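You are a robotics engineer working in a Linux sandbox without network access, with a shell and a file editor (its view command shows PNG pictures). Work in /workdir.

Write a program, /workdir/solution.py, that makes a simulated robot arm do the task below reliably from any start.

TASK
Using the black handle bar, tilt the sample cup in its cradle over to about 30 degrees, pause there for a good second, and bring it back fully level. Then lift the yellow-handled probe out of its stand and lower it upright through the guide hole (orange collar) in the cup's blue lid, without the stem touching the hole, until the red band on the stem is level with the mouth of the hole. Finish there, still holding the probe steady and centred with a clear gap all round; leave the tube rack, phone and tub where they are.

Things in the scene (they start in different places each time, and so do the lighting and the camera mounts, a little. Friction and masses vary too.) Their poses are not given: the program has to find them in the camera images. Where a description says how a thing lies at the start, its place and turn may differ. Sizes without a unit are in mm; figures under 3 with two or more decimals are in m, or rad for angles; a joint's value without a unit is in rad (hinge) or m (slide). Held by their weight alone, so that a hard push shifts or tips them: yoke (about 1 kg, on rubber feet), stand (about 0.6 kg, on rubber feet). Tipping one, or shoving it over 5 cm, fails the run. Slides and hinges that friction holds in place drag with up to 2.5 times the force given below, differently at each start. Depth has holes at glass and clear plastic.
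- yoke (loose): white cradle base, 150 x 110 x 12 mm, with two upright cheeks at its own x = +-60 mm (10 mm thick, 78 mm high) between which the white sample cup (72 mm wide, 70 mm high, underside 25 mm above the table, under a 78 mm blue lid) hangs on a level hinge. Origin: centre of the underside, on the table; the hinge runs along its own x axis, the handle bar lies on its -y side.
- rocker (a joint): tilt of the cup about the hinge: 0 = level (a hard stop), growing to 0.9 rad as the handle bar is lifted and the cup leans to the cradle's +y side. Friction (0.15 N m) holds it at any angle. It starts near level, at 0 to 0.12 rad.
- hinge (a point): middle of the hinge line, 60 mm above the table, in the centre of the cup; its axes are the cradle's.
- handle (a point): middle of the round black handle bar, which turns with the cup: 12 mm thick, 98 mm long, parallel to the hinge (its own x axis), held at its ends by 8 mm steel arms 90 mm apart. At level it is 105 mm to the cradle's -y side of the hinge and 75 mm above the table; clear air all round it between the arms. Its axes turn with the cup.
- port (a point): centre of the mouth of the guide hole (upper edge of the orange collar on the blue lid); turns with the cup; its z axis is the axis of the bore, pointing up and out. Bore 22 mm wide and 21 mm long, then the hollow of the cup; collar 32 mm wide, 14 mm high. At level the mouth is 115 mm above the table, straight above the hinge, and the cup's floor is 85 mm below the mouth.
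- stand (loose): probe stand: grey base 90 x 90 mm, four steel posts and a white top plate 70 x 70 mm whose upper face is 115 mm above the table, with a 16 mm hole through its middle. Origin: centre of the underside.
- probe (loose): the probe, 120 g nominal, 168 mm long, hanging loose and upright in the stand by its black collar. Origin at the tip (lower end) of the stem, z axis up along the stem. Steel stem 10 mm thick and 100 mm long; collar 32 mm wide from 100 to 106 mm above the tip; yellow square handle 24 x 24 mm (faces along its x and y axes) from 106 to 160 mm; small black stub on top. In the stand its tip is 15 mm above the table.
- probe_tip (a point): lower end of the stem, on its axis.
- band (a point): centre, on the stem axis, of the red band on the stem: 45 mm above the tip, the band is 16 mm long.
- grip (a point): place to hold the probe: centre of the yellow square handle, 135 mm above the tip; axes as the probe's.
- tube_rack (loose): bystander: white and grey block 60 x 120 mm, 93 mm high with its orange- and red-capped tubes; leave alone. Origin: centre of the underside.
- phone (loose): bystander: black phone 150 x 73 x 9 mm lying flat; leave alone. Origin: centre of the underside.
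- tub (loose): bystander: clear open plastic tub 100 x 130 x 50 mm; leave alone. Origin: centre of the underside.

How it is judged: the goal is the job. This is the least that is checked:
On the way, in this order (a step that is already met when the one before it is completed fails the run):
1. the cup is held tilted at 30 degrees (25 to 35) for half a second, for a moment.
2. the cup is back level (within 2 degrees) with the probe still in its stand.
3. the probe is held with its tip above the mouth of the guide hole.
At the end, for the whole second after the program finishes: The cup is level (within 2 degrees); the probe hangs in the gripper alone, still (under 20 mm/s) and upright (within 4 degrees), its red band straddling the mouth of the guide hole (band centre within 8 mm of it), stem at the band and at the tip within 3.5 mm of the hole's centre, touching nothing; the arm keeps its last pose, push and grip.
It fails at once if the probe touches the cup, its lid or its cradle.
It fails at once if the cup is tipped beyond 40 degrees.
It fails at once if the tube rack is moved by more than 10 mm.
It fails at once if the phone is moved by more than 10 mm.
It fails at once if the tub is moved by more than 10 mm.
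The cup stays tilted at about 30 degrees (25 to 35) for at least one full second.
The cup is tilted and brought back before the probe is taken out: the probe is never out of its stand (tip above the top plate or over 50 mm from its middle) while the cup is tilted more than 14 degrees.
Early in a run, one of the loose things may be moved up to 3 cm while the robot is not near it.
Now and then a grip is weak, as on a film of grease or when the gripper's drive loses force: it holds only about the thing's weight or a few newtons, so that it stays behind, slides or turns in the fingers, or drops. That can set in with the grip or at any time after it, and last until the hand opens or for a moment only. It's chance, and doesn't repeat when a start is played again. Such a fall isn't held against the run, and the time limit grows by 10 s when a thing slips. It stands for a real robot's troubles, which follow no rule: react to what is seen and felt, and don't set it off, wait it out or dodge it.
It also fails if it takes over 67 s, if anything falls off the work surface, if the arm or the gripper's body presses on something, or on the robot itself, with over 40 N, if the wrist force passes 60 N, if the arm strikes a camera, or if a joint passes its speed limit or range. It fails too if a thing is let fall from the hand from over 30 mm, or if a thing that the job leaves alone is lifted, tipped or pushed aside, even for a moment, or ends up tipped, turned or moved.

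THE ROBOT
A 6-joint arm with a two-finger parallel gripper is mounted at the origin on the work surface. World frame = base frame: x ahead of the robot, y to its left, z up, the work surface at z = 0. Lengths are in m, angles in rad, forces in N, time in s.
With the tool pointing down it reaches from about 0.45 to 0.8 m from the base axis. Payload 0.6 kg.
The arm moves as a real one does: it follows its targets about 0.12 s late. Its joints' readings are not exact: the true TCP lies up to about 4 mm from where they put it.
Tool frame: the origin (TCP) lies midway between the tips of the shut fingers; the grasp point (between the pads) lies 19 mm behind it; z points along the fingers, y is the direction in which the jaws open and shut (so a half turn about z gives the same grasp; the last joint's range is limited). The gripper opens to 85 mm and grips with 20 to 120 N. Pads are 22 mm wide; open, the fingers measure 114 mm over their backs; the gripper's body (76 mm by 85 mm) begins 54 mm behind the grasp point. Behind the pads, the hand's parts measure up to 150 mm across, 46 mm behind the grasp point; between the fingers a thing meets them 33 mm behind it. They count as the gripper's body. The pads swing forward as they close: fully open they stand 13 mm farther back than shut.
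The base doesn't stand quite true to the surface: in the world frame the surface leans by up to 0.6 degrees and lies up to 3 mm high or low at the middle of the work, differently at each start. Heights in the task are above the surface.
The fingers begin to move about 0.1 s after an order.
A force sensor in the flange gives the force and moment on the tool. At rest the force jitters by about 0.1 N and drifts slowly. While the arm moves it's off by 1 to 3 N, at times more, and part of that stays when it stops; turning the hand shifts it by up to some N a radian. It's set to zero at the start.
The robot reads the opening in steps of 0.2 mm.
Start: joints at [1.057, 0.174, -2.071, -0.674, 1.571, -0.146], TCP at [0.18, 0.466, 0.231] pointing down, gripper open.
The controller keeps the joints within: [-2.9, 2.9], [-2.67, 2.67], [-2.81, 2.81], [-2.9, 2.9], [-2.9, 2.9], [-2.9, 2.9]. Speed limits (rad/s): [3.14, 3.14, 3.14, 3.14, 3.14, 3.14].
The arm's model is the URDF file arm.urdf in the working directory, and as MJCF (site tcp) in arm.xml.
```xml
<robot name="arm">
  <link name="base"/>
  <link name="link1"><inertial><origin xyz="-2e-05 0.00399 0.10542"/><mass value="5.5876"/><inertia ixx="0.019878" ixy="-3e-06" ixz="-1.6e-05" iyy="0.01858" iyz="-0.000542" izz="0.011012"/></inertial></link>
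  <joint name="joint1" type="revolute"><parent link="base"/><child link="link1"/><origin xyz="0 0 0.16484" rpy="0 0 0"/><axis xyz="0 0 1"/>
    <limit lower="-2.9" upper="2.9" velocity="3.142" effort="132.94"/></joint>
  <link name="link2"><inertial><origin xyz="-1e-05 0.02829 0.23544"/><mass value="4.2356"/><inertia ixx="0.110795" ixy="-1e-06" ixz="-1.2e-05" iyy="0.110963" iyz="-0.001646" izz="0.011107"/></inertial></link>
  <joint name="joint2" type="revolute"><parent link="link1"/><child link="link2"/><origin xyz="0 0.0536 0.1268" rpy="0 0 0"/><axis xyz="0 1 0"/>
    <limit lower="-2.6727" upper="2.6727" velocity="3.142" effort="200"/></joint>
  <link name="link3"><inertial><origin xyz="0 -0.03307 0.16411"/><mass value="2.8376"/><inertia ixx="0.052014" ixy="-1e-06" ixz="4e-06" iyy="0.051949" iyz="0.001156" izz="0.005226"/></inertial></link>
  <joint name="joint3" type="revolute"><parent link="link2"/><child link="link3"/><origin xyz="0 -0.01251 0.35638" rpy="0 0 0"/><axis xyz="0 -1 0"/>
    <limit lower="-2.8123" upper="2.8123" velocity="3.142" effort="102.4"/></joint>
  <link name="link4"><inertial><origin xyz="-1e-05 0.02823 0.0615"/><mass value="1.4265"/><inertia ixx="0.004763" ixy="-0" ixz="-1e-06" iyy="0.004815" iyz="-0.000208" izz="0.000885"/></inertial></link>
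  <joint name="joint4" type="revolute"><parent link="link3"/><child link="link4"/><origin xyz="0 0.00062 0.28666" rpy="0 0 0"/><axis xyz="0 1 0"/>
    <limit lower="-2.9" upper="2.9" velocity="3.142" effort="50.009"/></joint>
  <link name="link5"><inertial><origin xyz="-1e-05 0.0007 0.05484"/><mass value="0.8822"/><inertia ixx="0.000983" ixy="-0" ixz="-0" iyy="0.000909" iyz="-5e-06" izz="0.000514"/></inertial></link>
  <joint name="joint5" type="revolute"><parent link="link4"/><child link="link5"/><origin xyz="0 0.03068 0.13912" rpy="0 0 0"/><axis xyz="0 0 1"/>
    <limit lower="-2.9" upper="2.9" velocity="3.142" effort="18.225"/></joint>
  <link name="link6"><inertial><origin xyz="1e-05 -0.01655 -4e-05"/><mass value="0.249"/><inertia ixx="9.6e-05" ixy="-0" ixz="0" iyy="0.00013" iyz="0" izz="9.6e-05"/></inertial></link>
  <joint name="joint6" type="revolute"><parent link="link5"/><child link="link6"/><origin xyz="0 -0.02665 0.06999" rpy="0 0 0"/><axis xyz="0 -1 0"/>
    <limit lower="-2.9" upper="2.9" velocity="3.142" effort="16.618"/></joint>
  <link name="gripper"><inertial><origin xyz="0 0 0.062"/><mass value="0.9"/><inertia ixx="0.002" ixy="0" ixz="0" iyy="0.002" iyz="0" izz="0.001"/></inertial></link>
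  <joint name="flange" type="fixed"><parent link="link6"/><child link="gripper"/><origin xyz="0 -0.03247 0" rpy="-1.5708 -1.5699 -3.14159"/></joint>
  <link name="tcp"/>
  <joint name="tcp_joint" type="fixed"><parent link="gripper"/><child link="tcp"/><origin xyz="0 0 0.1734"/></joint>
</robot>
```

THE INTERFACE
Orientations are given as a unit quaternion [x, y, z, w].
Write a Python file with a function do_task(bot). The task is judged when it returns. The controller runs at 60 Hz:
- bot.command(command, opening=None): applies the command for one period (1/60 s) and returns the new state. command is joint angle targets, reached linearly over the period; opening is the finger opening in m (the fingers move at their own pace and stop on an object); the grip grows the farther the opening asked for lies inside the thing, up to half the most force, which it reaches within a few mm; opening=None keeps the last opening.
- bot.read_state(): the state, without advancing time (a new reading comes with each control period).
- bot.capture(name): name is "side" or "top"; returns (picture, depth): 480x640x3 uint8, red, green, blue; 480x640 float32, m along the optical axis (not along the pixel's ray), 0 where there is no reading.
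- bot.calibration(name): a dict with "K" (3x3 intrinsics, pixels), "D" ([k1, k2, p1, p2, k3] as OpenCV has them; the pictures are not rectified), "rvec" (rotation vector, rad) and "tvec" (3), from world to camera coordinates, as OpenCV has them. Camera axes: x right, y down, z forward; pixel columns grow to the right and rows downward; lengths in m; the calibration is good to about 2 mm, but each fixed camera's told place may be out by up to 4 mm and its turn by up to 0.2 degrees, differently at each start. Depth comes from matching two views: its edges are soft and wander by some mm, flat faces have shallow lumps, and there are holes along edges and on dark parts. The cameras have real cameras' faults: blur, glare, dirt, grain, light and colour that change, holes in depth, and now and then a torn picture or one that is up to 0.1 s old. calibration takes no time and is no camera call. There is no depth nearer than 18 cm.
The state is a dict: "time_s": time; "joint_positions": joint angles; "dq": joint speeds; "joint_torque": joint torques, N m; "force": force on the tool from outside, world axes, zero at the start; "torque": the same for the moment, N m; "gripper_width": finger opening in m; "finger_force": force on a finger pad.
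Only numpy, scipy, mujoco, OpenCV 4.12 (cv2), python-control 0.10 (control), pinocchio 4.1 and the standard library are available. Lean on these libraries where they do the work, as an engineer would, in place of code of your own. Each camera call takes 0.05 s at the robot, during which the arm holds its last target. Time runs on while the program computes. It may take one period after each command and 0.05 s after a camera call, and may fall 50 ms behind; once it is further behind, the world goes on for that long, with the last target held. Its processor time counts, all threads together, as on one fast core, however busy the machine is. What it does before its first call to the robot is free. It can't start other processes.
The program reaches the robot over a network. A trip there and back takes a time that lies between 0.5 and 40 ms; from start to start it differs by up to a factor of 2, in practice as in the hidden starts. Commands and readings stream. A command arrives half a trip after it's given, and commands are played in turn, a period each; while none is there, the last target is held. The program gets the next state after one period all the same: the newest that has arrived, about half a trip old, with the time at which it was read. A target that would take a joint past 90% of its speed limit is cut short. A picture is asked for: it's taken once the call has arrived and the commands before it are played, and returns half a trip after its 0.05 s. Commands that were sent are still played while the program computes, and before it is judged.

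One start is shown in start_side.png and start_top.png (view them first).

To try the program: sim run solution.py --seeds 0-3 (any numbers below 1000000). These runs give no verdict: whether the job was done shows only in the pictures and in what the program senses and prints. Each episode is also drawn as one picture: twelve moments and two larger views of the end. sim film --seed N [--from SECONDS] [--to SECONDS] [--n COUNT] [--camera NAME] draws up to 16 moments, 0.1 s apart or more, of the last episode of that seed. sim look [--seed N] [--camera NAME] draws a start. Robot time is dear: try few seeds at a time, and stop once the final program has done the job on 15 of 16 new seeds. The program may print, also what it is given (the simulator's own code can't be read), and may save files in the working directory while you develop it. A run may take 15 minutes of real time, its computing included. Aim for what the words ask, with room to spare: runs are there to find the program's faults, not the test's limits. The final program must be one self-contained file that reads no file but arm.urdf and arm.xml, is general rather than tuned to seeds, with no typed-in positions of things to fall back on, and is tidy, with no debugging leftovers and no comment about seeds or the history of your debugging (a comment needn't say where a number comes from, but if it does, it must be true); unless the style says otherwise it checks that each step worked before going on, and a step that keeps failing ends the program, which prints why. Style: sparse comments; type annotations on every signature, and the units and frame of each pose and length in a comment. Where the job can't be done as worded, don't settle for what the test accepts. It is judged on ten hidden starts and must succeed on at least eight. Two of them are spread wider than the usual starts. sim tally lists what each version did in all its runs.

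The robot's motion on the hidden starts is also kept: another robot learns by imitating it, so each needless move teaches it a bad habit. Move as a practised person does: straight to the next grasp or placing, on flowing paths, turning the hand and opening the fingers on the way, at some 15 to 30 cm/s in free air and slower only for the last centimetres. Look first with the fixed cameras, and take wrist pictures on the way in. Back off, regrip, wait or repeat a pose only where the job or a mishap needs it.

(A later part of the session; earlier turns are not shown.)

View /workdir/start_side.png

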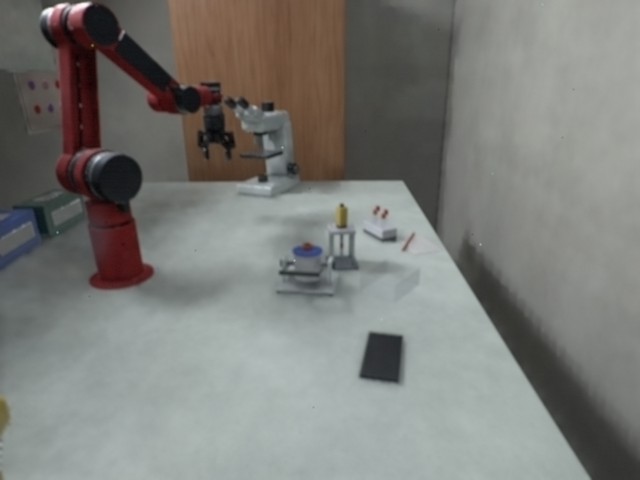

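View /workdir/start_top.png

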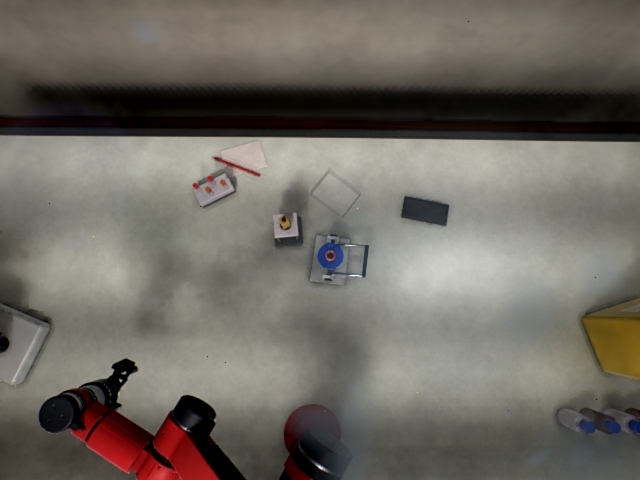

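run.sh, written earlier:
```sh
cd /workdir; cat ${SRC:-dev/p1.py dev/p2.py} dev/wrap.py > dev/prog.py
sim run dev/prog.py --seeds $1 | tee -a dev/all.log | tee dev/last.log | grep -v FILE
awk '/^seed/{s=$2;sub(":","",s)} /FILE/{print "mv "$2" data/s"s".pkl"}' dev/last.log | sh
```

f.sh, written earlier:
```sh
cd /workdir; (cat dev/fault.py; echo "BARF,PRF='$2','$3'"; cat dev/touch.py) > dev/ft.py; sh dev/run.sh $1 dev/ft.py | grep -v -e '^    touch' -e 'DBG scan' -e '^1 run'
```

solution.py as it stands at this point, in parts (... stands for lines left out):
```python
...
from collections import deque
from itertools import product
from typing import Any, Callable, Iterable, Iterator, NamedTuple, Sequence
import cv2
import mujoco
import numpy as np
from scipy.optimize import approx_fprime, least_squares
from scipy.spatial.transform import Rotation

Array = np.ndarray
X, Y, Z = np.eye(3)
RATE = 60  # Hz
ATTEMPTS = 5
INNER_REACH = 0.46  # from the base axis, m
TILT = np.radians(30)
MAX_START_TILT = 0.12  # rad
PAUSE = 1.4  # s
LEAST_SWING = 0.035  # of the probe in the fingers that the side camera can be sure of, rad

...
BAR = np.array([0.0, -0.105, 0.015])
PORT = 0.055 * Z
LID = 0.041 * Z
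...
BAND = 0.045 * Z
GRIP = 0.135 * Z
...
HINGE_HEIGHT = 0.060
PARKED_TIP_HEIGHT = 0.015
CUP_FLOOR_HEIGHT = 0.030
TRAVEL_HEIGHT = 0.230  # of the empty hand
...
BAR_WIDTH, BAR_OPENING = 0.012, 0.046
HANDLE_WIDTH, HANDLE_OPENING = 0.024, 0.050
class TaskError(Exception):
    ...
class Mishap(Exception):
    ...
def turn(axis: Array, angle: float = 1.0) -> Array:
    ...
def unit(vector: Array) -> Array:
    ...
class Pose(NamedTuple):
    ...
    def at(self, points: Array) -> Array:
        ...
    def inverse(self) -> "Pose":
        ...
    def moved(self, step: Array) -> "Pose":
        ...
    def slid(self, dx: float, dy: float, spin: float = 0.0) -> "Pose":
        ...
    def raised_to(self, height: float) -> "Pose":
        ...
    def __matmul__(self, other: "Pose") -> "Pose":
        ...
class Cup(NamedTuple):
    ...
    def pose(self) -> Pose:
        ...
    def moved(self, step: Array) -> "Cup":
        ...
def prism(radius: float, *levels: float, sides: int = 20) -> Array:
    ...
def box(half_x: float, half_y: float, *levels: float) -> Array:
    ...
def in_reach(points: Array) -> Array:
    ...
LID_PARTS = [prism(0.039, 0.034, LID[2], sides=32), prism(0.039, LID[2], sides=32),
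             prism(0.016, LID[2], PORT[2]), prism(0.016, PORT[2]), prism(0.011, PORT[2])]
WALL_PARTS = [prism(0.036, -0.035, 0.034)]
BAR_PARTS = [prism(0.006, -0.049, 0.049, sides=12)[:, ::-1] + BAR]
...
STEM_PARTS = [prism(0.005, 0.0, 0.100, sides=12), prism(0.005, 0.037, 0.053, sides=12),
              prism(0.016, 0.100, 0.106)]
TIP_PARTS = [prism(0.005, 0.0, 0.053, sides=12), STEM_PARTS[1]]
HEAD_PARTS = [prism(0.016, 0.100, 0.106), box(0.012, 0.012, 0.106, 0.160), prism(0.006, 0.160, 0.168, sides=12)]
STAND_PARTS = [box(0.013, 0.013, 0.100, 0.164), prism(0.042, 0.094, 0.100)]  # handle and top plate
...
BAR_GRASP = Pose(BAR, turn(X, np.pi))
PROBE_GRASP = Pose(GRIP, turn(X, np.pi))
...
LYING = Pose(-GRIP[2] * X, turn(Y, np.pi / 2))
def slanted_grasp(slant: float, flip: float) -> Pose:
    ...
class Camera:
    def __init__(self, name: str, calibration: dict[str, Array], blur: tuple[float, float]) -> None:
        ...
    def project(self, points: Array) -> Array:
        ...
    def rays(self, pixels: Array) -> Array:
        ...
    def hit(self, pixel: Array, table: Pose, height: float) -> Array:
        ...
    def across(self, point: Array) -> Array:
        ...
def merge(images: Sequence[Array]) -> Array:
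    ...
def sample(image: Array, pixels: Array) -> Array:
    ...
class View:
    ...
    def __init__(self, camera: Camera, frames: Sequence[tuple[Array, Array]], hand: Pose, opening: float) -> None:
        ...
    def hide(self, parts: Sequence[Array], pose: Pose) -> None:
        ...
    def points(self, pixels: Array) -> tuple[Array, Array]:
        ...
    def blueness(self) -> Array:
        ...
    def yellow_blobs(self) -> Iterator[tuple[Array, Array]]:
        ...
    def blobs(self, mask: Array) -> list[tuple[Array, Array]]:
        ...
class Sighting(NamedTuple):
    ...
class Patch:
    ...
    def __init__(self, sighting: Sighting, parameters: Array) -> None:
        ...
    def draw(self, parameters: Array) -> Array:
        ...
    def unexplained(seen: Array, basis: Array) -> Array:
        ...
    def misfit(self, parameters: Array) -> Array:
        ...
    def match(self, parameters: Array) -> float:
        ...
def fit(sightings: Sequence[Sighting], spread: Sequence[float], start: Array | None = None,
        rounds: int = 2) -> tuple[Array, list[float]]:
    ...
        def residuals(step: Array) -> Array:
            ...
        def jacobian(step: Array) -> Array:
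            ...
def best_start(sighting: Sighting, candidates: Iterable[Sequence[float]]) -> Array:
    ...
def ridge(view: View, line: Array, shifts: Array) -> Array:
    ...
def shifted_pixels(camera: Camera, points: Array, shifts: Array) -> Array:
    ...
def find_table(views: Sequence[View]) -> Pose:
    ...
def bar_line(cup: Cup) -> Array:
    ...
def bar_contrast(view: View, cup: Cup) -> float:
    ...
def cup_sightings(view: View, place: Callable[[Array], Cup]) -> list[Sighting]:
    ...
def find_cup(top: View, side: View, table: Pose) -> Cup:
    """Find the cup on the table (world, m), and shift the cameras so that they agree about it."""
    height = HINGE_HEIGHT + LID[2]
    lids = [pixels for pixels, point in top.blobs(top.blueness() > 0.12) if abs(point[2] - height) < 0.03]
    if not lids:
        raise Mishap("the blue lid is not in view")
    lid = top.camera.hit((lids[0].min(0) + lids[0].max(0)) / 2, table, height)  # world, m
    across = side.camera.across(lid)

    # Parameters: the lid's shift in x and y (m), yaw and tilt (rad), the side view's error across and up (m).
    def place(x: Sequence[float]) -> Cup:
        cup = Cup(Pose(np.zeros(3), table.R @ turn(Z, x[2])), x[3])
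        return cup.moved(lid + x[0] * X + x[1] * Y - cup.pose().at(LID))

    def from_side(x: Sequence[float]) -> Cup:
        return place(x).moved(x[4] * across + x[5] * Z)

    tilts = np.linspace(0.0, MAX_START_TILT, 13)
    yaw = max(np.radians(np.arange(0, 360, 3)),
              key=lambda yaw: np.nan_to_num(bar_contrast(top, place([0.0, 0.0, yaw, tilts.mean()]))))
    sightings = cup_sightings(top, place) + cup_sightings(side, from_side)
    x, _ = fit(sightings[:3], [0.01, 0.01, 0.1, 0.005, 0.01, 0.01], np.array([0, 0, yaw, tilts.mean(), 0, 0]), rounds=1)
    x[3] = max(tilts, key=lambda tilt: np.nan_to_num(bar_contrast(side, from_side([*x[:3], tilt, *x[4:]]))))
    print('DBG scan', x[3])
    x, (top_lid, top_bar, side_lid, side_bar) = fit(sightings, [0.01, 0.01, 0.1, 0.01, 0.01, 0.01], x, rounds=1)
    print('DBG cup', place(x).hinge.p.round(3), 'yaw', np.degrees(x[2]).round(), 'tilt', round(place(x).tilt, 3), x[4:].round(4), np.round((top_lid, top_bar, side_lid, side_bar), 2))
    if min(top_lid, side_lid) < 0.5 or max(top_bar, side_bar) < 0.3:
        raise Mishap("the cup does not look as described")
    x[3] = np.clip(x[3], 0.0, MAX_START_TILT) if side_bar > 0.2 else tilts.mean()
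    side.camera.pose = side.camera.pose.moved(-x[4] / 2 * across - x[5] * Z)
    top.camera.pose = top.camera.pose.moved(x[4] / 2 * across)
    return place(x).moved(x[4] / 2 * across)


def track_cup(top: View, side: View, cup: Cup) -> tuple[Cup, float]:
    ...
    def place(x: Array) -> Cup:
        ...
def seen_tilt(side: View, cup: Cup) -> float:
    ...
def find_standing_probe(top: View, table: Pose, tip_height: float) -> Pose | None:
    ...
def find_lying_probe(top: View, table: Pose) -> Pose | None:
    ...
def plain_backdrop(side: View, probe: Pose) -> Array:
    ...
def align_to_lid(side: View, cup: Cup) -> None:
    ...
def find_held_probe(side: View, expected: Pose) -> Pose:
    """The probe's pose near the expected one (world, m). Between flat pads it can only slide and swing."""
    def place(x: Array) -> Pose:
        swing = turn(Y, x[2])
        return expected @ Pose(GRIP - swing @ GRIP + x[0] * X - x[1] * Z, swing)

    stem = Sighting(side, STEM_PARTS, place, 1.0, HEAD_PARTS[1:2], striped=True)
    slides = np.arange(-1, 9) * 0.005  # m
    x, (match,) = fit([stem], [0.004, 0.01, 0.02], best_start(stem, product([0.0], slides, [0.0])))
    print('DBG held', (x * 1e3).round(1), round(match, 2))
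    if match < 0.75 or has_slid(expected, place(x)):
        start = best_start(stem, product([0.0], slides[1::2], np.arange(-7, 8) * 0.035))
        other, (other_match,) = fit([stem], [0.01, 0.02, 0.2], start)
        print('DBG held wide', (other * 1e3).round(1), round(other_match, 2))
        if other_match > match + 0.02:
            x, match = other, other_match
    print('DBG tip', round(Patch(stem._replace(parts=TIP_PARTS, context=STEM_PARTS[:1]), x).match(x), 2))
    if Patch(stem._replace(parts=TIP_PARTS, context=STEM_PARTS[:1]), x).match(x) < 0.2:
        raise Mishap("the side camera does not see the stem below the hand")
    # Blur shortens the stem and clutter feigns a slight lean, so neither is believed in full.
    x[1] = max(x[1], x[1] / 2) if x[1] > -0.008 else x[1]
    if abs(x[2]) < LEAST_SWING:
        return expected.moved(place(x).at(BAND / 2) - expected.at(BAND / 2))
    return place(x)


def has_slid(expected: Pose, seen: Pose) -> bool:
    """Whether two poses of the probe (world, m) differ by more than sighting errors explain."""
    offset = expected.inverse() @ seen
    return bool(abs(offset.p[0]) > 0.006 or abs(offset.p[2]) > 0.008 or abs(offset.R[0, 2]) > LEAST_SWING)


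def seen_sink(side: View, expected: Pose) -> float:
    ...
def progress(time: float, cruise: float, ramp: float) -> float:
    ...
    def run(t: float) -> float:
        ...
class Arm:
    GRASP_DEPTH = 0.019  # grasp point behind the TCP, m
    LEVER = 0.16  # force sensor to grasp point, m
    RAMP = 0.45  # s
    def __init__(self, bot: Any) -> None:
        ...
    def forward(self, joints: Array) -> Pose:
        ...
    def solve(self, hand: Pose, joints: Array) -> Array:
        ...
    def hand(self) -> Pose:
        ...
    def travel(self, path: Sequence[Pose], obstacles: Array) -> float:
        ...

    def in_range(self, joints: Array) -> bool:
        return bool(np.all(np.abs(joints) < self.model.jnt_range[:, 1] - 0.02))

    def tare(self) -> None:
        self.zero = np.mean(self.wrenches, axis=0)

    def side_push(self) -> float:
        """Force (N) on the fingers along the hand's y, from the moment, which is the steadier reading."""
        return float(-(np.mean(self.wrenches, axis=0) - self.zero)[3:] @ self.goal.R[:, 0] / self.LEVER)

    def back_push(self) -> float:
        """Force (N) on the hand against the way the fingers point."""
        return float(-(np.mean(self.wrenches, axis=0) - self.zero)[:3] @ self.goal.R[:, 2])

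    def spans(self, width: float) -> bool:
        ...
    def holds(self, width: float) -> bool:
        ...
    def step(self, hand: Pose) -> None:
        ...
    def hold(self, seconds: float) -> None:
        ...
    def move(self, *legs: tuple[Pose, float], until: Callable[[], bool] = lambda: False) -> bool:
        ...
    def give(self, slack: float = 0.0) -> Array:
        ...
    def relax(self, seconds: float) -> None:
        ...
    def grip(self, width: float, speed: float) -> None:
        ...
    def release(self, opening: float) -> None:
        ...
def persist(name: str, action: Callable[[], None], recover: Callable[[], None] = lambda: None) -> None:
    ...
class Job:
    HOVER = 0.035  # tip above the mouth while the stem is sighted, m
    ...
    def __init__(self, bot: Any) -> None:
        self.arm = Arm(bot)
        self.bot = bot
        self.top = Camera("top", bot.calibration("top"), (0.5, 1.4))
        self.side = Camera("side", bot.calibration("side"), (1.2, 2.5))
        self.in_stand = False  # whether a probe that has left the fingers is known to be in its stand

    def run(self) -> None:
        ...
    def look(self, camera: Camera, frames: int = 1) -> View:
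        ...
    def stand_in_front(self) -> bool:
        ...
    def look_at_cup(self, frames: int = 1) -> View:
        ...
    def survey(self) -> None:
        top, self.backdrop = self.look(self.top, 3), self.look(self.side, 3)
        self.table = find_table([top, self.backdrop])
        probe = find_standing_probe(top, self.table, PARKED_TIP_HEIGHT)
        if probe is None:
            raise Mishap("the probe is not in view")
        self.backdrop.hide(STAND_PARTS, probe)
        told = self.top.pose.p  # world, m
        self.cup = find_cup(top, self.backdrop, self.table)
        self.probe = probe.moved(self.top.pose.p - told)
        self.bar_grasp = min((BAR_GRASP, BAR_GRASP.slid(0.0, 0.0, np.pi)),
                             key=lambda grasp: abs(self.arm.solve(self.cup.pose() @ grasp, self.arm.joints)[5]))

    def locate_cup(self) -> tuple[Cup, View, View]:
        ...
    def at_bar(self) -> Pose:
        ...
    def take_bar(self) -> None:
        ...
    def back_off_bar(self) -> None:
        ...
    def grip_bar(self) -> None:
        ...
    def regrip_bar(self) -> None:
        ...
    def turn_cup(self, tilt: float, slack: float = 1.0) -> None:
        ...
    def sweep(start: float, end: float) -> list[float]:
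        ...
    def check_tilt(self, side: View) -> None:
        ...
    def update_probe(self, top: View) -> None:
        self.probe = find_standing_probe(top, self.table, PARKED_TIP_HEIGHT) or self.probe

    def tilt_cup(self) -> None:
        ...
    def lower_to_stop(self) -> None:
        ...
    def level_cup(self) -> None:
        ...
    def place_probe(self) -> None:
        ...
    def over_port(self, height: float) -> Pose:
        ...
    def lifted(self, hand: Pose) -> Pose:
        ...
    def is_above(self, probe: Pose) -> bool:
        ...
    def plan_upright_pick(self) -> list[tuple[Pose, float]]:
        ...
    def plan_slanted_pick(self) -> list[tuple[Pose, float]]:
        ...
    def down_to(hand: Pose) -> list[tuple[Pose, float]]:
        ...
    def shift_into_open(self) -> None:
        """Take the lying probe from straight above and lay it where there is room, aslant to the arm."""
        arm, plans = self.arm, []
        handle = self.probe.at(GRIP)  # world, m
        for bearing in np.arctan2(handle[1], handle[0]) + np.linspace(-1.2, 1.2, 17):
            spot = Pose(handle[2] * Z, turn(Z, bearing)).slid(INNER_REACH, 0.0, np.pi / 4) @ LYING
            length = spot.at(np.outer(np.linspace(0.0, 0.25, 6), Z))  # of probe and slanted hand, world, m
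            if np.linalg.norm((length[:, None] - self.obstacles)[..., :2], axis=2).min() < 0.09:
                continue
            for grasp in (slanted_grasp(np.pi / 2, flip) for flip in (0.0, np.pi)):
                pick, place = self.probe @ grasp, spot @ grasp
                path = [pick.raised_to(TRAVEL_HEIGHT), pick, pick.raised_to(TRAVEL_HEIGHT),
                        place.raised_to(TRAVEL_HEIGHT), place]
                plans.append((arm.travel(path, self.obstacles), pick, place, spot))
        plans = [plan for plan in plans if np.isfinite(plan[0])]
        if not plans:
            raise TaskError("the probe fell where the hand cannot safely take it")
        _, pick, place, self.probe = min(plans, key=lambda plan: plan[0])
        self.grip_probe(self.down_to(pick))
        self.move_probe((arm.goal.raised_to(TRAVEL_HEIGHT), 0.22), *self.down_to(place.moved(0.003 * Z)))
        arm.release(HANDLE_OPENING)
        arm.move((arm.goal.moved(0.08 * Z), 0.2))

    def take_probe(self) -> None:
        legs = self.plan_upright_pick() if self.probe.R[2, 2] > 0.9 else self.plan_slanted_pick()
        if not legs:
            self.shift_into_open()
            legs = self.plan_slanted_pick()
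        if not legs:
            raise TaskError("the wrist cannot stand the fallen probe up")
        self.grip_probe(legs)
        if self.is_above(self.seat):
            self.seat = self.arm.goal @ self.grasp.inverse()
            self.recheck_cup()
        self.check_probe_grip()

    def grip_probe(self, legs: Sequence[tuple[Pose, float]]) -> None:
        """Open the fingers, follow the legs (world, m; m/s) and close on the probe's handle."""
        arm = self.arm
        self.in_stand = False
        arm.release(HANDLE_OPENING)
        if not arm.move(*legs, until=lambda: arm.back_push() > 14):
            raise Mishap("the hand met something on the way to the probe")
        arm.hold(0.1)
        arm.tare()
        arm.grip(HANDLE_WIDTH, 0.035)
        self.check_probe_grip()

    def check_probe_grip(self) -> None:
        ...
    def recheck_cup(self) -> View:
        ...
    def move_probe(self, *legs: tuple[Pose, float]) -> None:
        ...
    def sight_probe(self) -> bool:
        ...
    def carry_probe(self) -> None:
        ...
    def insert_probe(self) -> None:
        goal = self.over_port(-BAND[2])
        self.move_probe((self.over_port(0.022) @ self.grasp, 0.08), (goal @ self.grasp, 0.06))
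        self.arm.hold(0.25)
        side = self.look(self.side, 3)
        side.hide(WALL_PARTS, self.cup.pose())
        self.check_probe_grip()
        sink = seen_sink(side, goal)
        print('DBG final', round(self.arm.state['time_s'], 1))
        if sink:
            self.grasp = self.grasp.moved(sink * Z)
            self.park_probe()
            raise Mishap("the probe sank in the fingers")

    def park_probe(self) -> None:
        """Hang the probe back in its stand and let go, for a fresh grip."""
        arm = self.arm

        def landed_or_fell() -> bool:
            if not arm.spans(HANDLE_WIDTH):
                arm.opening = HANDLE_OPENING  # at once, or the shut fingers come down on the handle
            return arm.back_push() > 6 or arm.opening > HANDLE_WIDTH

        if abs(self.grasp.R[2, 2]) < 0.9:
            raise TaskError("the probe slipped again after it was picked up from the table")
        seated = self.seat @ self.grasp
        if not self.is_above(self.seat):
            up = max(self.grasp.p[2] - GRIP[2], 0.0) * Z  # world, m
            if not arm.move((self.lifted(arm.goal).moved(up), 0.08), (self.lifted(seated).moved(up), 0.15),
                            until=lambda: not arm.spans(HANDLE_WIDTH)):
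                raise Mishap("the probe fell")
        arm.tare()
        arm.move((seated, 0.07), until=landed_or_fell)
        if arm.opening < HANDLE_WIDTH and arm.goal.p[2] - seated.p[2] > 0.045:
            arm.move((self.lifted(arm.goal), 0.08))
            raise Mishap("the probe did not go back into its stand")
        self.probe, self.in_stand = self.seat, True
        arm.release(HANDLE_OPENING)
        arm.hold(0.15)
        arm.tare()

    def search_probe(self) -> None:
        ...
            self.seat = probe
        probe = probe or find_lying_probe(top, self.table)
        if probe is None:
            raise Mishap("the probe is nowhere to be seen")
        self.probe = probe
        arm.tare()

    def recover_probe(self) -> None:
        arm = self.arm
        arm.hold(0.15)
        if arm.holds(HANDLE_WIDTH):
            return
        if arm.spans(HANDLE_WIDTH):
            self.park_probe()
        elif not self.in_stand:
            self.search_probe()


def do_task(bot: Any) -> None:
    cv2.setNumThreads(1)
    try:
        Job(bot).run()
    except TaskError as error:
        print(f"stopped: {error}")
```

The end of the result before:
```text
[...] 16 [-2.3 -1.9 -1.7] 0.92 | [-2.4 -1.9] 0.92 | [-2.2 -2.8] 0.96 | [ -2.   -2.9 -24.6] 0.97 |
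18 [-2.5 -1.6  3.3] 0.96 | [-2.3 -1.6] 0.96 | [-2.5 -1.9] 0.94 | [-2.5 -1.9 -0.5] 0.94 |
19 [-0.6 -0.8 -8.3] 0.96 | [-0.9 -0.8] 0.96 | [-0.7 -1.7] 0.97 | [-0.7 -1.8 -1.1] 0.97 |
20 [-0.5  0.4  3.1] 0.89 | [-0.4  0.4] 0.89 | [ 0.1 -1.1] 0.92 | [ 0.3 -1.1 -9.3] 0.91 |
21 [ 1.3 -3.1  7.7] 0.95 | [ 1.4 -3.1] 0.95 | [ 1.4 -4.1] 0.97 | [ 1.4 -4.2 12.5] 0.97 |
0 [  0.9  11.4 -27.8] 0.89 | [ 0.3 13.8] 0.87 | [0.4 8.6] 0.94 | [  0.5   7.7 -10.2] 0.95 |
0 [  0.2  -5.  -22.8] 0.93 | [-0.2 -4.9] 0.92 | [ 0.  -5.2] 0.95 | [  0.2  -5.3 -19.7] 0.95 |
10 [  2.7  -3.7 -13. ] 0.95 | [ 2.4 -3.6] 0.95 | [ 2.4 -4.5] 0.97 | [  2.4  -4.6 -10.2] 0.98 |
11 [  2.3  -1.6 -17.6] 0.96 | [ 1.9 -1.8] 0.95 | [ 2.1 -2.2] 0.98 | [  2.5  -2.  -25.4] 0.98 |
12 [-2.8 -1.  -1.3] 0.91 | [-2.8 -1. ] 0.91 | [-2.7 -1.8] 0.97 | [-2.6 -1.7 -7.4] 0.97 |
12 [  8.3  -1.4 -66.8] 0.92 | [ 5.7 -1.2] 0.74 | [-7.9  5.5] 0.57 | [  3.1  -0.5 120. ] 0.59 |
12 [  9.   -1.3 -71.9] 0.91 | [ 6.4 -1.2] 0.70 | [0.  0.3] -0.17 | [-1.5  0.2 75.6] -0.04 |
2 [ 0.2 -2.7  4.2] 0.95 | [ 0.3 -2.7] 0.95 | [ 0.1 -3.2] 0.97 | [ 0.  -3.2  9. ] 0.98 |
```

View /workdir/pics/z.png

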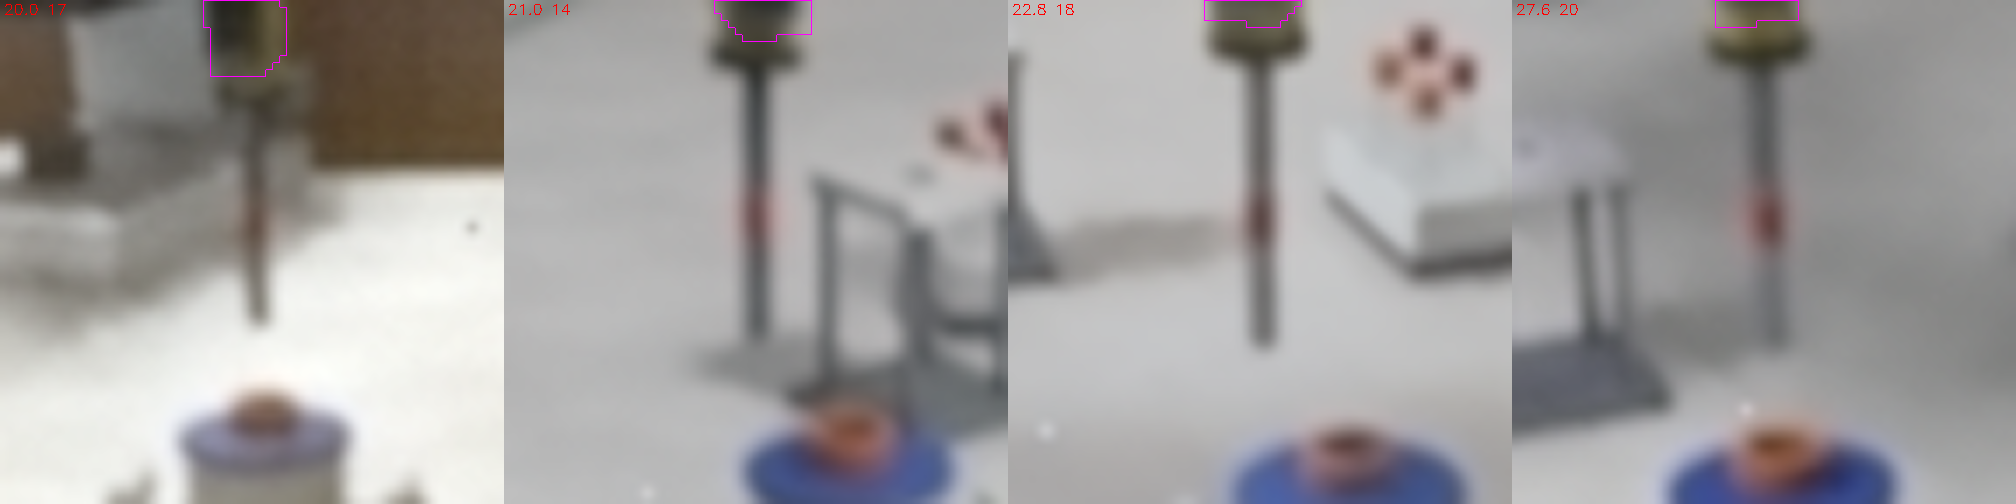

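```bash
cd /workdir; cat > dev/e9.py <<'E'
exec(open('dev/ed.py').read())
span("    x, (match,) = fit([stem], [0.004, 0.01, 0.02]","def has_slid",'''    x, (match,) = fit([stem], [0.004, 0.01, 1e-4], best_start(stem, product([0.0], slides, [0.0])))
    start = x if match > 0.75 else best_start(stem, product([0.0], slides[1::2], np.arange(-7, 8) * LEAST_SWING))
    swung, (swung_match,) = fit([stem], [0.01, 0.02, 0.2], start)
    print('DBG held', (x * 1e3).round(1), round(match, 2), (swung * 1e3).round(1), round(swung_match, 2))
    # Clutter behind the upper stem can feign a slight swing.
    if abs(swung[2]) > LEAST_SWING and swung_match > match + 0.06:
        x = swung
    x, (match,) = fit([stem._replace(parts=TIP_PARTS, context=STEM_PARTS[:1])], [0.004, 1e-5, 1e-4], x, rounds=1)
    print('DBG tip', (x * 1e3).round(1), round(match, 2))
    if match < 0.2:
        raise Mishap("the side camera does not see the stem below the hand")
    if -0.008 < x[1] < 0.0:
        x[1] /= 2  # the camera tends to see the tip a little high
    return place(x)


''')
rep("< 0.0025","< 0.004");rep('return -0.004 < self.state["gripper_width"] - width < 0.004','return abs(self.state["gripper_width"] - width) < 0.004')
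rep("ATTEMPTS = 5","ATTEMPTS = 6")
s=s.replace("self.in_stand","self.probe_known")
rep("# whether a probe that has left the fingers is known to be in its stand","# whether self.probe can be taken without another look")
rep('''        self.probe = find_standing_probe(top, self.table, PARKED_TIP_HEIGHT) or self.probe''','''        probe = find_standing_probe(top, self.table, PARKED_TIP_HEIGHT)
        if probe:
            self.probe, self.probe_known = probe, True''')
rep("    def take_probe(self) -> None:\n","    def take_probe(self) -> None:\n        if not self.probe_known:\n            self.search_probe()\n")
span("                plans.append((arm.travel(path, self.obstacles), pick","    def take_probe",'''                plans.append((arm.travel(path, self.obstacles), grasp, spot))
        plans = [plan for plan in plans if np.isfinite(plan[0])]
        if not plans:
            raise TaskError("the probe fell where the hand cannot safely take it")
        _, self.grasp, spot = min(plans, key=lambda plan: plan[0])
        self.grip_probe(self.down_to(self.probe @ self.grasp))
        self.lay_probe(spot)

    def lay_probe(self, spot: Pose) -> None:
        """Lay the probe on the table at spot (world, m) and let go."""
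        arm = self.arm
        place = (spot @ self.grasp).moved(0.003 * Z)
        if np.linalg.norm(arm.goal.p - place.p) > 0.01:
            if not arm.move((arm.goal.raised_to(TRAVEL_HEIGHT), 0.22), *self.down_to(place),
                            until=lambda: not arm.spans(HANDLE_WIDTH)):
                raise Mishap("the probe fell")
        self.probe, self.probe_known = spot, True
        arm.release(HANDLE_OPENING)
        arm.move((arm.goal.moved(0.08 * Z), 0.2))

''')
rep('''            raise TaskError("the probe slipped again after it was picked up from the table")
''','''            self.lay_probe(self.probe)
            return
''')
rep("Hang the probe back in its stand and let go, for a fresh grip.","Put the probe back in its stand, or on the table if it came from there, for a fresh grip.")
span("    def recover_probe","def do_task",'''    def recover_probe(self) -> None:
        self.arm.hold(0.15)
        if self.arm.spans(HANDLE_WIDTH) and not (self.arm.holds(HANDLE_WIDTH) and abs(self.grasp.R[2, 2]) > 0.1):
            self.park_probe()


''')
rep('''        goal = self.over_port(-BAND[2])
''','''        goal = self.over_port(-BAND[2])
        self.arm.tare()
''')
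rep('''            raise Mishap("the probe sank in the fingers")
''','''            raise Mishap("the probe sank in the fingers")
        moment = np.linalg.norm(self.arm.wrench()[3:])  # N m
        if moment > 0.2:
            raise Mishap("the stem presses on the guide hole")
        print(f"done: the probe hangs in the guide hole, wrist moment {moment:.2f} N m")
''')
rep("    def side_push",'''    def wrench(self) -> Array:
        """Force (N) and moment (N m) on the tool since the last tare, world axes."""
        return np.mean(self.wrenches, axis=0) - self.zero

    def side_push''')
s=s.replace("-(np.mean(self.wrenches, axis=0) - self.zero)[","-self.wrench()[")
open('dev/dbg.py','w').write(s)
E
python dev/e9.py; grep -v "print('DBG" dev/dbg.py > solution.py; sed -i 's#cat solution.py#cat dev/dbg.py#' dev/run.sh; awk 'length>120' solution.py; sed -n '/^class Job/,$p' solution.py
```

```bash
cd /workdir; sh dev/f.sh 8 - C | sed -n '1,2p;/INJECT/,$p'; sh dev/f.sh 5 - E | sed -n '1,2p;/INJECT/,$p'
```

```text
        if not arm.move((self.at_bar().moved(0.040 * Z), 0.08), (self.at_bar(), 0.06), until=lambda: arm.back_push() > 6):
class Job:
    HOVER = 0.035  # tip above the mouth while the stem is sighted, m

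    table: Pose  # world, m
    cup: Cup
    probe: Pose  # where it rests or last rested, world, m
    seat: Pose  # where it hangs in its stand, world, m
    bar_grasp: Pose  # the hand in the cup frame, m
    grasp: Pose  # the hand in the probe frame, m
    spin: Array  # the inserted probe's axes in the cup frame
    backdrop: View  # side view of what lies behind the space above the lid
    obstacles: Array  # tops of the things round a fallen probe, world, m

    def __init__(self, bot: Any) -> None:
        self.arm = Arm(bot)
        self.bot = bot
        self.top = Camera("top", bot.calibration("top"), (0.5, 1.4))
        self.side = Camera("side", bot.calibration("side"), (1.2, 2.5))
        self.probe_known = False  # whether self.probe can be taken without another look

    def run(self) -> None:
        persist("finding the things", self.survey)
        persist("taking the handle bar", self.take_bar, self.back_off_bar)
        persist("tilting the cup", self.tilt_cup, self.regrip_bar)
        persist("levelling the cup", self.level_cup, self.regrip_bar)
        persist("placing the probe", self.place_probe, self.recover_probe)

    # Looking

    def look(self, camera: Camera, frames: int = 1) -> View:
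        pictures = [self.bot.capture(camera.name) for _ in range(frames)]
        self.arm.state = self.bot.read_state()
        return View(camera, pictures, self.arm.hand(), self.arm.state["gripper_width"])

    def stand_in_front(self) -> bool:
        """Whether the side camera sees the probe's place nearer than the cup."""
        eye = self.side.pose.p  # world, m
        return bool(np.linalg.norm(self.probe.p - eye) < np.linalg.norm(self.cup.hinge.p - eye))

    def look_at_cup(self, frames: int = 1) -> View:
        side = self.look(self.side, frames)
        if self.stand_in_front():
            side.hide(STAND_PARTS, self.probe)
        return side

    def survey(self) -> None:
        top, self.backdrop = self.look(self.top, 3), self.look(self.side, 3)
        self.table = find_table([top, self.backdrop])
        probe = find_standing_probe(top, self.table, PARKED_TIP_HEIGHT)
        if probe is None:
            raise Mishap("the probe is not in view")
        self.backdrop.hide(STAND_PARTS, probe)
        told = self.top.pose.p  # world, m
        self.cup = find_cup(top, self.backdrop, self.table)
        self.probe = probe.moved(self.top.pose.p - told)
        self.bar_grasp = min((BAR_GRASP, BAR_GRASP.slid(0.0, 0.0, np.pi)),
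                             key=lambda grasp: abs(self.arm.solve(self.cup.pose() @ grasp, self.arm.joints)[5]))

    def locate_cup(self) -> tuple[Cup, View, View]:
        """The cup as now seen, with the top and side views; looks again if the two disagree."""
        for frames in (1, 3):
            top, side = self.look(self.top, frames), self.look_at_cup(frames)
            cup, match = track_cup(top, side, self.cup)
            if match > 0.75:
                break
        if match < 0.3:
            raise Mishap("the cup is not where it was")
        return cup, top, side

    # The cup

    def at_bar(self) -> Pose:
        """The hand's pose on the bar (world, m)."""
        return self.cup.pose() @ self.bar_grasp

    def take_bar(self) -> None:
        arm = self.arm
        arm.opening = BAR_OPENING
        hover = self.at_bar().moved(0.048 * Z)
        speed = float(np.clip(np.linalg.norm(hover.p - arm.goal.p) / 3.0, 0.16, 0.28))  # m/s
        arm.move((hover.raised_to(min(arm.goal.p[2], TRAVEL_HEIGHT)), speed), (hover, 0.18))
        # The cradle may have been shifted while the hand was on its way.
        self.cup = self.locate_cup()[0]
        arm.tare()
        if not arm.move((self.at_bar().moved(0.040 * Z), 0.08), (self.at_bar(), 0.06), until=lambda: arm.back_push() > 6):
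            raise Mishap("the fingers met something on the way down")
        self.grip_bar()

    def back_off_bar(self) -> None:
        self.arm.release(BAR_OPENING)
        self.arm.move((self.arm.goal.raised_to(self.at_bar().p[2] + 0.048), 0.15))

    def grip_bar(self) -> None:
        self.arm.hold(0.12)
        if abs(self.arm.side_push()) < 2.0:
            self.arm.tare()
        self.arm.grip(BAR_WIDTH, 0.02)
        if not self.arm.holds(BAR_WIDTH):
            raise Mishap("no firm grip on the bar")
        self.cup = self.cup.moved(self.arm.goal.p - self.at_bar().p)

    def regrip_bar(self) -> None:
        self.arm.release(BAR_OPENING)
        self.cup = Cup(self.cup.hinge, max(seen_tilt(self.look_at_cup(3), self.cup), 0.0))
        self.arm.move((self.at_bar(), 0.06))
        self.grip_bar()

    def turn_cup(self, tilt: float, slack: float = 1.0) -> None:
        """Turn the hand with the cup to tilt (rad) for one period, yielding to side pushes beyond slack (N)."""
        self.cup = Cup(self.cup.hinge.moved(self.arm.give(slack)), tilt)
        self.arm.step(self.at_bar())
        if not self.arm.holds(BAR_WIDTH):
            raise Mishap("the grip on the bar gave way")

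    @staticmethod
    def sweep(start: float, end: float) -> list[float]:
        """One tilt (rad) per period from start to end."""
        cruise = max(abs(end - start) / 0.5, 0.05)
        return [start + (end - start) * progress(tick / RATE, cruise, Arm.RAMP)
                for tick in range(1, int((cruise + Arm.RAMP) * RATE) + 2)]

    def check_tilt(self, side: View) -> None:
        if seen_tilt(side, self.cup) != self.cup.tilt:
            raise Mishap("the bar slid in the fingers")

    def update_probe(self, top: View) -> None:
        probe = find_standing_probe(top, self.table, PARKED_TIP_HEIGHT)
        if probe:
            self.probe, self.probe_known = probe, True

    def tilt_cup(self) -> None:
        for tilt in self.sweep(self.cup.tilt, TILT):
            self.turn_cup(tilt)
        end = self.arm.state["time_s"] + PAUSE
        self.arm.hold(0.2)
        self.check_tilt(self.look_at_cup(3))
        self.update_probe(self.look(self.top, 3))
        self.arm.hold(end - self.bot.read_state()["time_s"])

    def lower_to_stop(self) -> None:
        """Turn the cup back, slowly at the end, until the hand feels more than the hinge's drag."""
        creep, overrun = 0.05, 0.07  # rad/s, rad
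        start = self.cup.tilt
        swing = self.sweep(start, min(start, 0.042 + 0.1 * start))
        drag = 6.5  # least push felt near level, N
        tick = 0
        while self.cup.tilt > -overrun:
            self.turn_cup(swing[min(tick, len(swing) - 1)] - creep * tick / RATE)
            tick += 1
            push = self.arm.back_push()
            if self.cup.tilt < 0.08:
                drag = min(drag, max(push, 1.5))
            if push > min(drag + 2.5 + 100 * max(self.cup.tilt, 0.0), 9.0):
                return
        raise Mishap("the level stop was not felt")

    def level_cup(self) -> None:
        self.lower_to_stop()
        # The arm lags its target, which has therefore run past the stop: ease off.
        for tick in range(27):
            rate = 0.12 if tick < 4 else 0.008 * max(self.arm.back_push() - 2.0, 0.0)  # rad/s
            self.turn_cup(self.cup.tilt + rate / RATE, slack=0.0)
        if self.cup.tilt > 0.1:
            raise Mishap("the cup stuck before it was level")
        self.cup = Cup(self.cup.hinge, 0.0)
        seen, top, side = self.locate_cup()
        self.check_tilt(side)
        self.update_probe(top)
        # The bar lies midway between the pads: move all that was seen to where the arm feels it.
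        closing = self.arm.goal.R[:, 1]
        shift = closing * ((self.arm.hand().p - seen.pose().at(BAR)) @ closing)  # world, m
        self.cup = Cup(Pose(seen.hinge.p + shift, self.cup.hinge.R), 0.0)
        self.probe = self.seat = self.probe.moved(shift)
        for camera in (self.top, self.side):
            camera.pose = camera.pose.moved(shift)

    # The probe

    def place_probe(self) -> None:
        if not self.arm.holds(HANDLE_WIDTH):
            self.take_probe()
        self.carry_probe()
        self.insert_probe()

    def over_port(self, height: float) -> Pose:
        """The upright probe (world, m) with its tip height (m) above the mouth."""
        return self.cup.pose() @ Pose(PORT + height * Z, self.spin)

    def lifted(self, hand: Pose) -> Pose:
        """A hand pose (world, m) raised square to the table until the probe clears the stand and the lid."""
        clear = self.cup.pose().at(PORT + GRIP)[2] + self.HOVER + 0.005  # world z, m
        return hand.moved(max(clear - hand.p[2], 0.0) * self.table.R[:, 2])

    def is_above(self, probe: Pose) -> bool:
        """Whether the hand is about on the axis of a probe pose (world, m)."""
        return bool(np.hypot(*probe.inverse().at(self.arm.goal.p)[:2]) < 0.006)

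    def plan_upright_pick(self) -> list[tuple[Pose, float]]:
        """Legs (world, m; m/s) to the standing probe, which goes into the hole with the jaws set as on the bar."""
        self.grasp, self.spin = PROBE_GRASP, self.bar_grasp.R @ PROBE_GRASP.R.T
        self.probe = max((self.probe.slid(0.0, 0.0, k * np.pi / 2) for k in range(4)),
                         key=lambda probe: probe.R[:, 0] @ self.at_bar().R[:, 0])
        pick = self.probe @ self.grasp
        if self.is_above(self.probe):
            return [(pick, 0.08)]
        return [(self.arm.goal.raised_to(TRAVEL_HEIGHT), 0.25), (pick.moved(0.078 * Z), 0.27), (pick, 0.13)]

    def plan_slanted_pick(self) -> list[tuple[Pose, float]]:
        """Legs (world, m; m/s) to the lying probe, gripped at a slant to stand it up; none if there is no room."""
        plans = []
        for slant, flip, spin in product(np.radians([35, 45, 55, 65]), (0.0, np.pi), (0.0, np.pi)):
            grasp = slanted_grasp(slant, flip)
            pick = self.probe @ grasp
            inserted = self.cup.pose() @ Pose(PORT - BAND, turn(Z, spin)) @ grasp
            path = [pick.raised_to(TRAVEL_HEIGHT), pick, self.lifted(pick), self.lifted(inserted), inserted]
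            plans.append((self.arm.travel(path, self.obstacles), grasp, turn(Z, spin)))
        travel, self.grasp, self.spin = min(plans, key=lambda plan: plan[0])
        return self.down_to(self.probe @ self.grasp) if np.isfinite(travel) else []

    @staticmethod
    def down_to(hand: Pose) -> list[tuple[Pose, float]]:
        """Legs (world, m; m/s) over and down to a hand pose (world, m) near the table."""
        return [(hand.raised_to(TRAVEL_HEIGHT), 0.27), (hand.moved(0.03 * Z), 0.22), (hand, 0.05)]

    def shift_into_open(self) -> None:
        """Take the lying probe from straight above and lay it where there is room, aslant to the arm."""
        arm, plans = self.arm, []
        handle = self.probe.at(GRIP)  # world, m
        for bearing in np.arctan2(handle[1], handle[0]) + np.linspace(-1.2, 1.2, 17):
            spot = Pose(handle[2] * Z, turn(Z, bearing)).slid(INNER_REACH, 0.0, np.pi / 4) @ LYING
            length = spot.at(np.outer(np.linspace(0.0, 0.25, 6), Z))  # of probe and slanted hand, world, m
            if np.linalg.norm((length[:, None] - self.obstacles)[..., :2], axis=2).min() < 0.09:
                continue
            for grasp in (slanted_grasp(np.pi / 2, flip) for flip in (0.0, np.pi)):
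                pick, place = self.probe @ grasp, spot @ grasp
                path = [pick.raised_to(TRAVEL_HEIGHT), pick, pick.raised_to(TRAVEL_HEIGHT),
                        place.raised_to(TRAVEL_HEIGHT), place]
                plans.append((arm.travel(path, self.obstacles), grasp, spot))
        plans = [plan for plan in plans if np.isfinite(plan[0])]
        if not plans:
            raise TaskError("the probe fell where the hand cannot safely take it")
        _, self.grasp, spot = min(plans, key=lambda plan: plan[0])
        self.grip_probe(self.down_to(self.probe @ self.grasp))
        self.lay_probe(spot)

    def lay_probe(self, spot: Pose) -> None:
        """Lay the probe on the table at spot (world, m) and let go."""
        arm = self.arm
        place = (spot @ self.grasp).moved(0.003 * Z)
        if np.linalg.norm(arm.goal.p - place.p) > 0.01:
            if not arm.move((arm.goal.raised_to(TRAVEL_HEIGHT), 0.22), *self.down_to(place),
                            until=lambda: not arm.spans(HANDLE_WIDTH)):
                raise Mishap("the probe fell")
        self.probe, self.probe_known = spot, True
        arm.release(HANDLE_OPENING)
        arm.move((arm.goal.moved(0.08 * Z), 0.2))

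    def take_probe(self) -> None:
        if not self.probe_known:
            self.search_probe()
        legs = self.plan_upright_pick() if self.probe.R[2, 2] > 0.9 else self.plan_slanted_pick()
        if not legs:
            self.shift_into_open()
            legs = self.plan_slanted_pick()
        if not legs:
            raise TaskError("the wrist cannot stand the fallen probe up")
        self.grip_probe(legs)
        if self.is_above(self.seat):
            self.seat = self.arm.goal @ self.grasp.inverse()
            self.recheck_cup()
        self.check_probe_grip()

    def grip_probe(self, legs: Sequence[tuple[Pose, float]]) -> None:
        """Open the fingers, follow the legs (world, m; m/s) and close on the probe's handle."""
        arm = self.arm
        self.probe_known = False
        arm.release(HANDLE_OPENING)
        if not arm.move(*legs, until=lambda: arm.back_push() > 14):
            raise Mishap("the hand met something on the way to the probe")
        arm.hold(0.1)
        arm.tare()
        arm.grip(HANDLE_WIDTH, 0.035)
        self.check_probe_grip()

    def check_probe_grip(self) -> None:
        if not self.arm.holds(HANDLE_WIDTH):
            raise Mishap("no firm grip on the probe")

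    def recheck_cup(self) -> View:
        """Look at the cup while the hand is away from it; returns the top view."""
        seen, top, side = self.locate_cup()
        dx, dy, _ = self.cup.hinge.inverse().at(seen.hinge.p)  # cradle frame, m
        # Along y, touch is truer than sight for the first millimetre.
        self.cup = Cup(self.cup.hinge.slid(dx, dy - np.clip(dy, -0.001, 0.001)), 0.0)
        if not self.stand_in_front():
            self.backdrop = side
        return top

    def move_probe(self, *legs: tuple[Pose, float]) -> None:
        """Pass through hand poses (world, m) at their speeds (m/s) for as long as the grip is firm."""
        if not self.arm.move(*legs, until=lambda: not self.arm.holds(HANDLE_WIDTH)):
            lift = self.seat.inverse().at(self.arm.goal.p)[2] - GRIP[2]  # m
            self.probe_known = self.is_above(self.seat) and lift < 0.12
            raise Mishap("the grip on the probe gave way")

    def sight_probe(self) -> bool:
        """Measure how the probe sits in the hand; returns whether it still sits as it did."""
        self.arm.hold(0.2)
        side = self.look(self.side, 5)
        self.check_probe_grip()
        align_to_lid(side, self.cup)
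        hand = self.arm.hand()
        expected = hand @ self.grasp.inverse()
        seen = find_held_probe(side, expected)
        self.grasp = seen.inverse() @ hand
        return not has_slid(expected, seen)

    def carry_probe(self) -> None:
        hover = self.over_port(self.HOVER)
        hover = hover.moved(plain_backdrop(self.backdrop, hover))
        self.move_probe((self.lifted(self.arm.goal), 0.15), (hover @ self.grasp, 0.22))
        if self.sight_probe():
            return
        self.move_probe((hover @ self.grasp, 0.06))
        if not self.sight_probe():
            self.park_probe()
            raise Mishap("the probe keeps sliding in the fingers")

    def insert_probe(self) -> None:
        goal = self.over_port(-BAND[2])
        self.arm.tare()
        self.move_probe((self.over_port(0.022) @ self.grasp, 0.08), (goal @ self.grasp, 0.06))
        self.arm.hold(0.25)
        side = self.look(self.side, 3)
        side.hide(WALL_PARTS, self.cup.pose())
        self.check_probe_grip()
        sink = seen_sink(side, goal)
        if sink:
            self.grasp = self.grasp.moved(sink * Z)
            self.park_probe()
            raise Mishap("the probe sank in the fingers")
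        moment = np.linalg.norm(self.arm.wrench()[3:])  # N m
        if moment > 0.2:
            raise Mishap("the stem presses on the guide hole")
        print(f"done: the probe hangs in the guide hole, wrist moment {moment:.2f} N m")

    def park_probe(self) -> None:
        """Put the probe back in its stand, or on the table if it came from there, for a fresh grip."""
        arm = self.arm

        def landed_or_fell() -> bool:
            if not arm.spans(HANDLE_WIDTH):
                arm.opening = HANDLE_OPENING  # at once, or the shut fingers come down on the handle
            return arm.back_push() > 6 or arm.opening > HANDLE_WIDTH

        if abs(self.grasp.R[2, 2]) < 0.9:
            self.lay_probe(self.probe)
            return
        seated = self.seat @ self.grasp
        if not self.is_above(self.seat):
            up = max(self.grasp.p[2] - GRIP[2], 0.0) * Z  # world, m
            if not arm.move((self.lifted(arm.goal).moved(up), 0.08), (self.lifted(seated).moved(up), 0.15),
                            until=lambda: not arm.spans(HANDLE_WIDTH)):
                raise Mishap("the probe fell")
        arm.tare()
        arm.move((seated, 0.07), until=landed_or_fell)
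        if arm.opening < HANDLE_WIDTH and arm.goal.p[2] - seated.p[2] > 0.045:
            arm.move((self.lifted(arm.goal), 0.08))
            raise Mishap("the probe did not go back into its stand")
        self.probe, self.probe_known = self.seat, True
        arm.release(HANDLE_OPENING)
        arm.hold(0.15)
        arm.tare()

    def search_probe(self) -> None:
        """Swing the arm out of the top camera's way and find where the probe is."""
        arm = self.arm
        arm.release(HANDLE_OPENING)
        here, *things = (np.arctan2(p[1], p[0]) for p in (arm.goal.p, self.seat.p, self.cup.hinge.p))
        swing = min(min(things) - 0.5 - here, max(things) + 0.5 - here, key=abs)
        above = self.lifted(arm.goal)
        arm.move((above, 0.2), (Pose(np.zeros(3), turn(Z, swing)) @ above, 0.3))
        top = self.recheck_cup()
        points = top.points(np.argwhere(top.depth > 0)[::3, ::-1])[1]
        self.obstacles = points[in_reach(points) & (points[:, 2] > 0.045) & (points[:, 2] < 0.14)]
        probe = find_standing_probe(top, self.table, PARKED_TIP_HEIGHT)
        if probe and np.hypot(*(probe.p - self.cup.hinge.p)[:2]) < 0.03:
            probe = find_standing_probe(top, self.table, CUP_FLOOR_HEIGHT)
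        elif probe:
            self.seat = probe
        probe = probe or find_lying_probe(top, self.table)
        if probe is None:
            raise Mishap("the probe is nowhere to be seen")
        self.probe = probe
        arm.tare()

    def recover_probe(self) -> None:
        self.arm.hold(0.15)
        if self.arm.spans(HANDLE_WIDTH) and not (self.arm.holds(HANDLE_WIDTH) and abs(self.grasp.R[2, 2]) > 0.1):
            self.park_probe()


def do_task(bot: Any) -> None:
    cv2.setNumThreads(1)
    try:
        Job(bot).run()
    except TaskError as error:
        print(f"stopped: {error}")
```

```text
seed 8: stopped at 67.00 s: out of time (67.0 s, 1.77 s of it while the program computed)
  peaks (forces smoothed over 0.04 s; joint_speed as a share of its limit): {'wrist_N': 8.25, 'joint_speed': 0.73}
    INJECT C 18.8583
    placing the probe: the grip on the probe gave way
    placing the probe: the probe fell
    DBG track [ 0.   0.4 -0. ] [0.0001 0.0004] [0.97 0.94 0.98 0.75]
    DBG probe [ 0.4347 -0.2114  0.016 ] 9.0 0.65
    DBG crown 13 0.098
    DBG lying [0.436 0.005 0.017] [-1.000e-03  2.000e-03  1.584e+00] 0.88 0.7396360358866108
    DBG plans [inf, inf, inf, inf, inf, inf, inf, inf, inf, inf, inf, inf, inf, inf, inf, inf]
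    DBG grip 26.6 None [ 0.  -0.1 -0. ] -0.3 0.02256 60
    DBG plans [np.float64(15.7), inf, inf, inf, inf, inf, inf, inf, inf, inf, inf, inf, inf, inf, inf, inf]
    DBG grip 36.4 None [-0. -0.  0.] -0.4 0.02256 60
    DBG clutter 0.002 0.0
    DBG lid [ 0.3 -1. ] 0.93
    DBG held [-0.  -8.8  0. ] 0.78 [ 3.4 -8.9 79.8] 0.85
    DBG tip [ 4.6 -8.9 79.8] 0.42
    DBG lid [ 0.1 -0.1] 0.93
    DBG held [-1.1  0.1 -0. ] 0.83 [ -1.9   0.  -19.9] 0.85
    DBG tip [ 1.4  0.1 -0. ] 0.48
    DBG sink [0.48 0.4  0.62 0.84 0.67 0.51 0.62 0.68 0.6  0.69]
    DBG final 45.2
    placing the probe: the probe sank in the fingers
    DBG plans [np.float64(12.0), inf, inf, inf, inf, inf, inf, inf, inf, inf, inf, inf, inf, inf, inf, inf]
    DBG grip 54.1 None [-0. -0.  0.] -0.2 0.02256 61
    DBG clutter 0.0019 0.0
    DBG lid [-4.6  5.8] -0.47
    placing the probe: the side camera does not see the lid
    DBG clutter 0.0019 0.0
    DBG lid [-3.1  6.6] -0.48
    placing the probe: the side camera does not see the lid
    DBG clutter 0.0019 0.0
    DBG lid [-4.2  5.7] -0.51
    placing the probe: the side camera does not see the lid
    stopped: placing the probe failed 6 times
    WEAK [19.475  19.6417] 0.0
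seed 8 drawn, picture: /workdir/pics/film_46_8.png
seed 5: ran (39.93 s, 0.82 s of it while the program computed)
  peaks (forces smoothed over 0.04 s; joint_speed as a share of its limit): {'wrist_N': 8.34, 'joint_speed': 0.28}
    INJECT E 19.7667
    DBG lid [-0.6 -0.6] 0.91
    DBG held [-2.6 28.3 -0. ] 0.87 [ -3.7  28.4 -13.5] 0.89
    DBG tip [-2.2 28.3 -0. ] 0.82
    DBG lid [ 0.  -0.2] 0.95
    DBG held [-0.4  0.7 -0. ] 0.89 [ -1.4   0.7 -13.8] 0.9
    DBG tip [ 0.2  0.7 -0. ] 0.88
    DBG sink [0.87 0.79 0.63 0.56 0.55 0.44 0.44 0.45 0.45 0.46]
    DBG final 25.6
    done: the probe hangs in the guide hole, wrist moment 0.05 N m
    CENTRE ERR hand y 0.36 x 0.05  half gaps 6.53 6.84 [ 0.99 -0.17 -0.  ]
    BAND ABOVE MOUTH -2.5
    WEAK [19.8833 21.5667] 10.966309838255984
seed 5 drawn, picture: /workdir/pics/film_47_5.png
```

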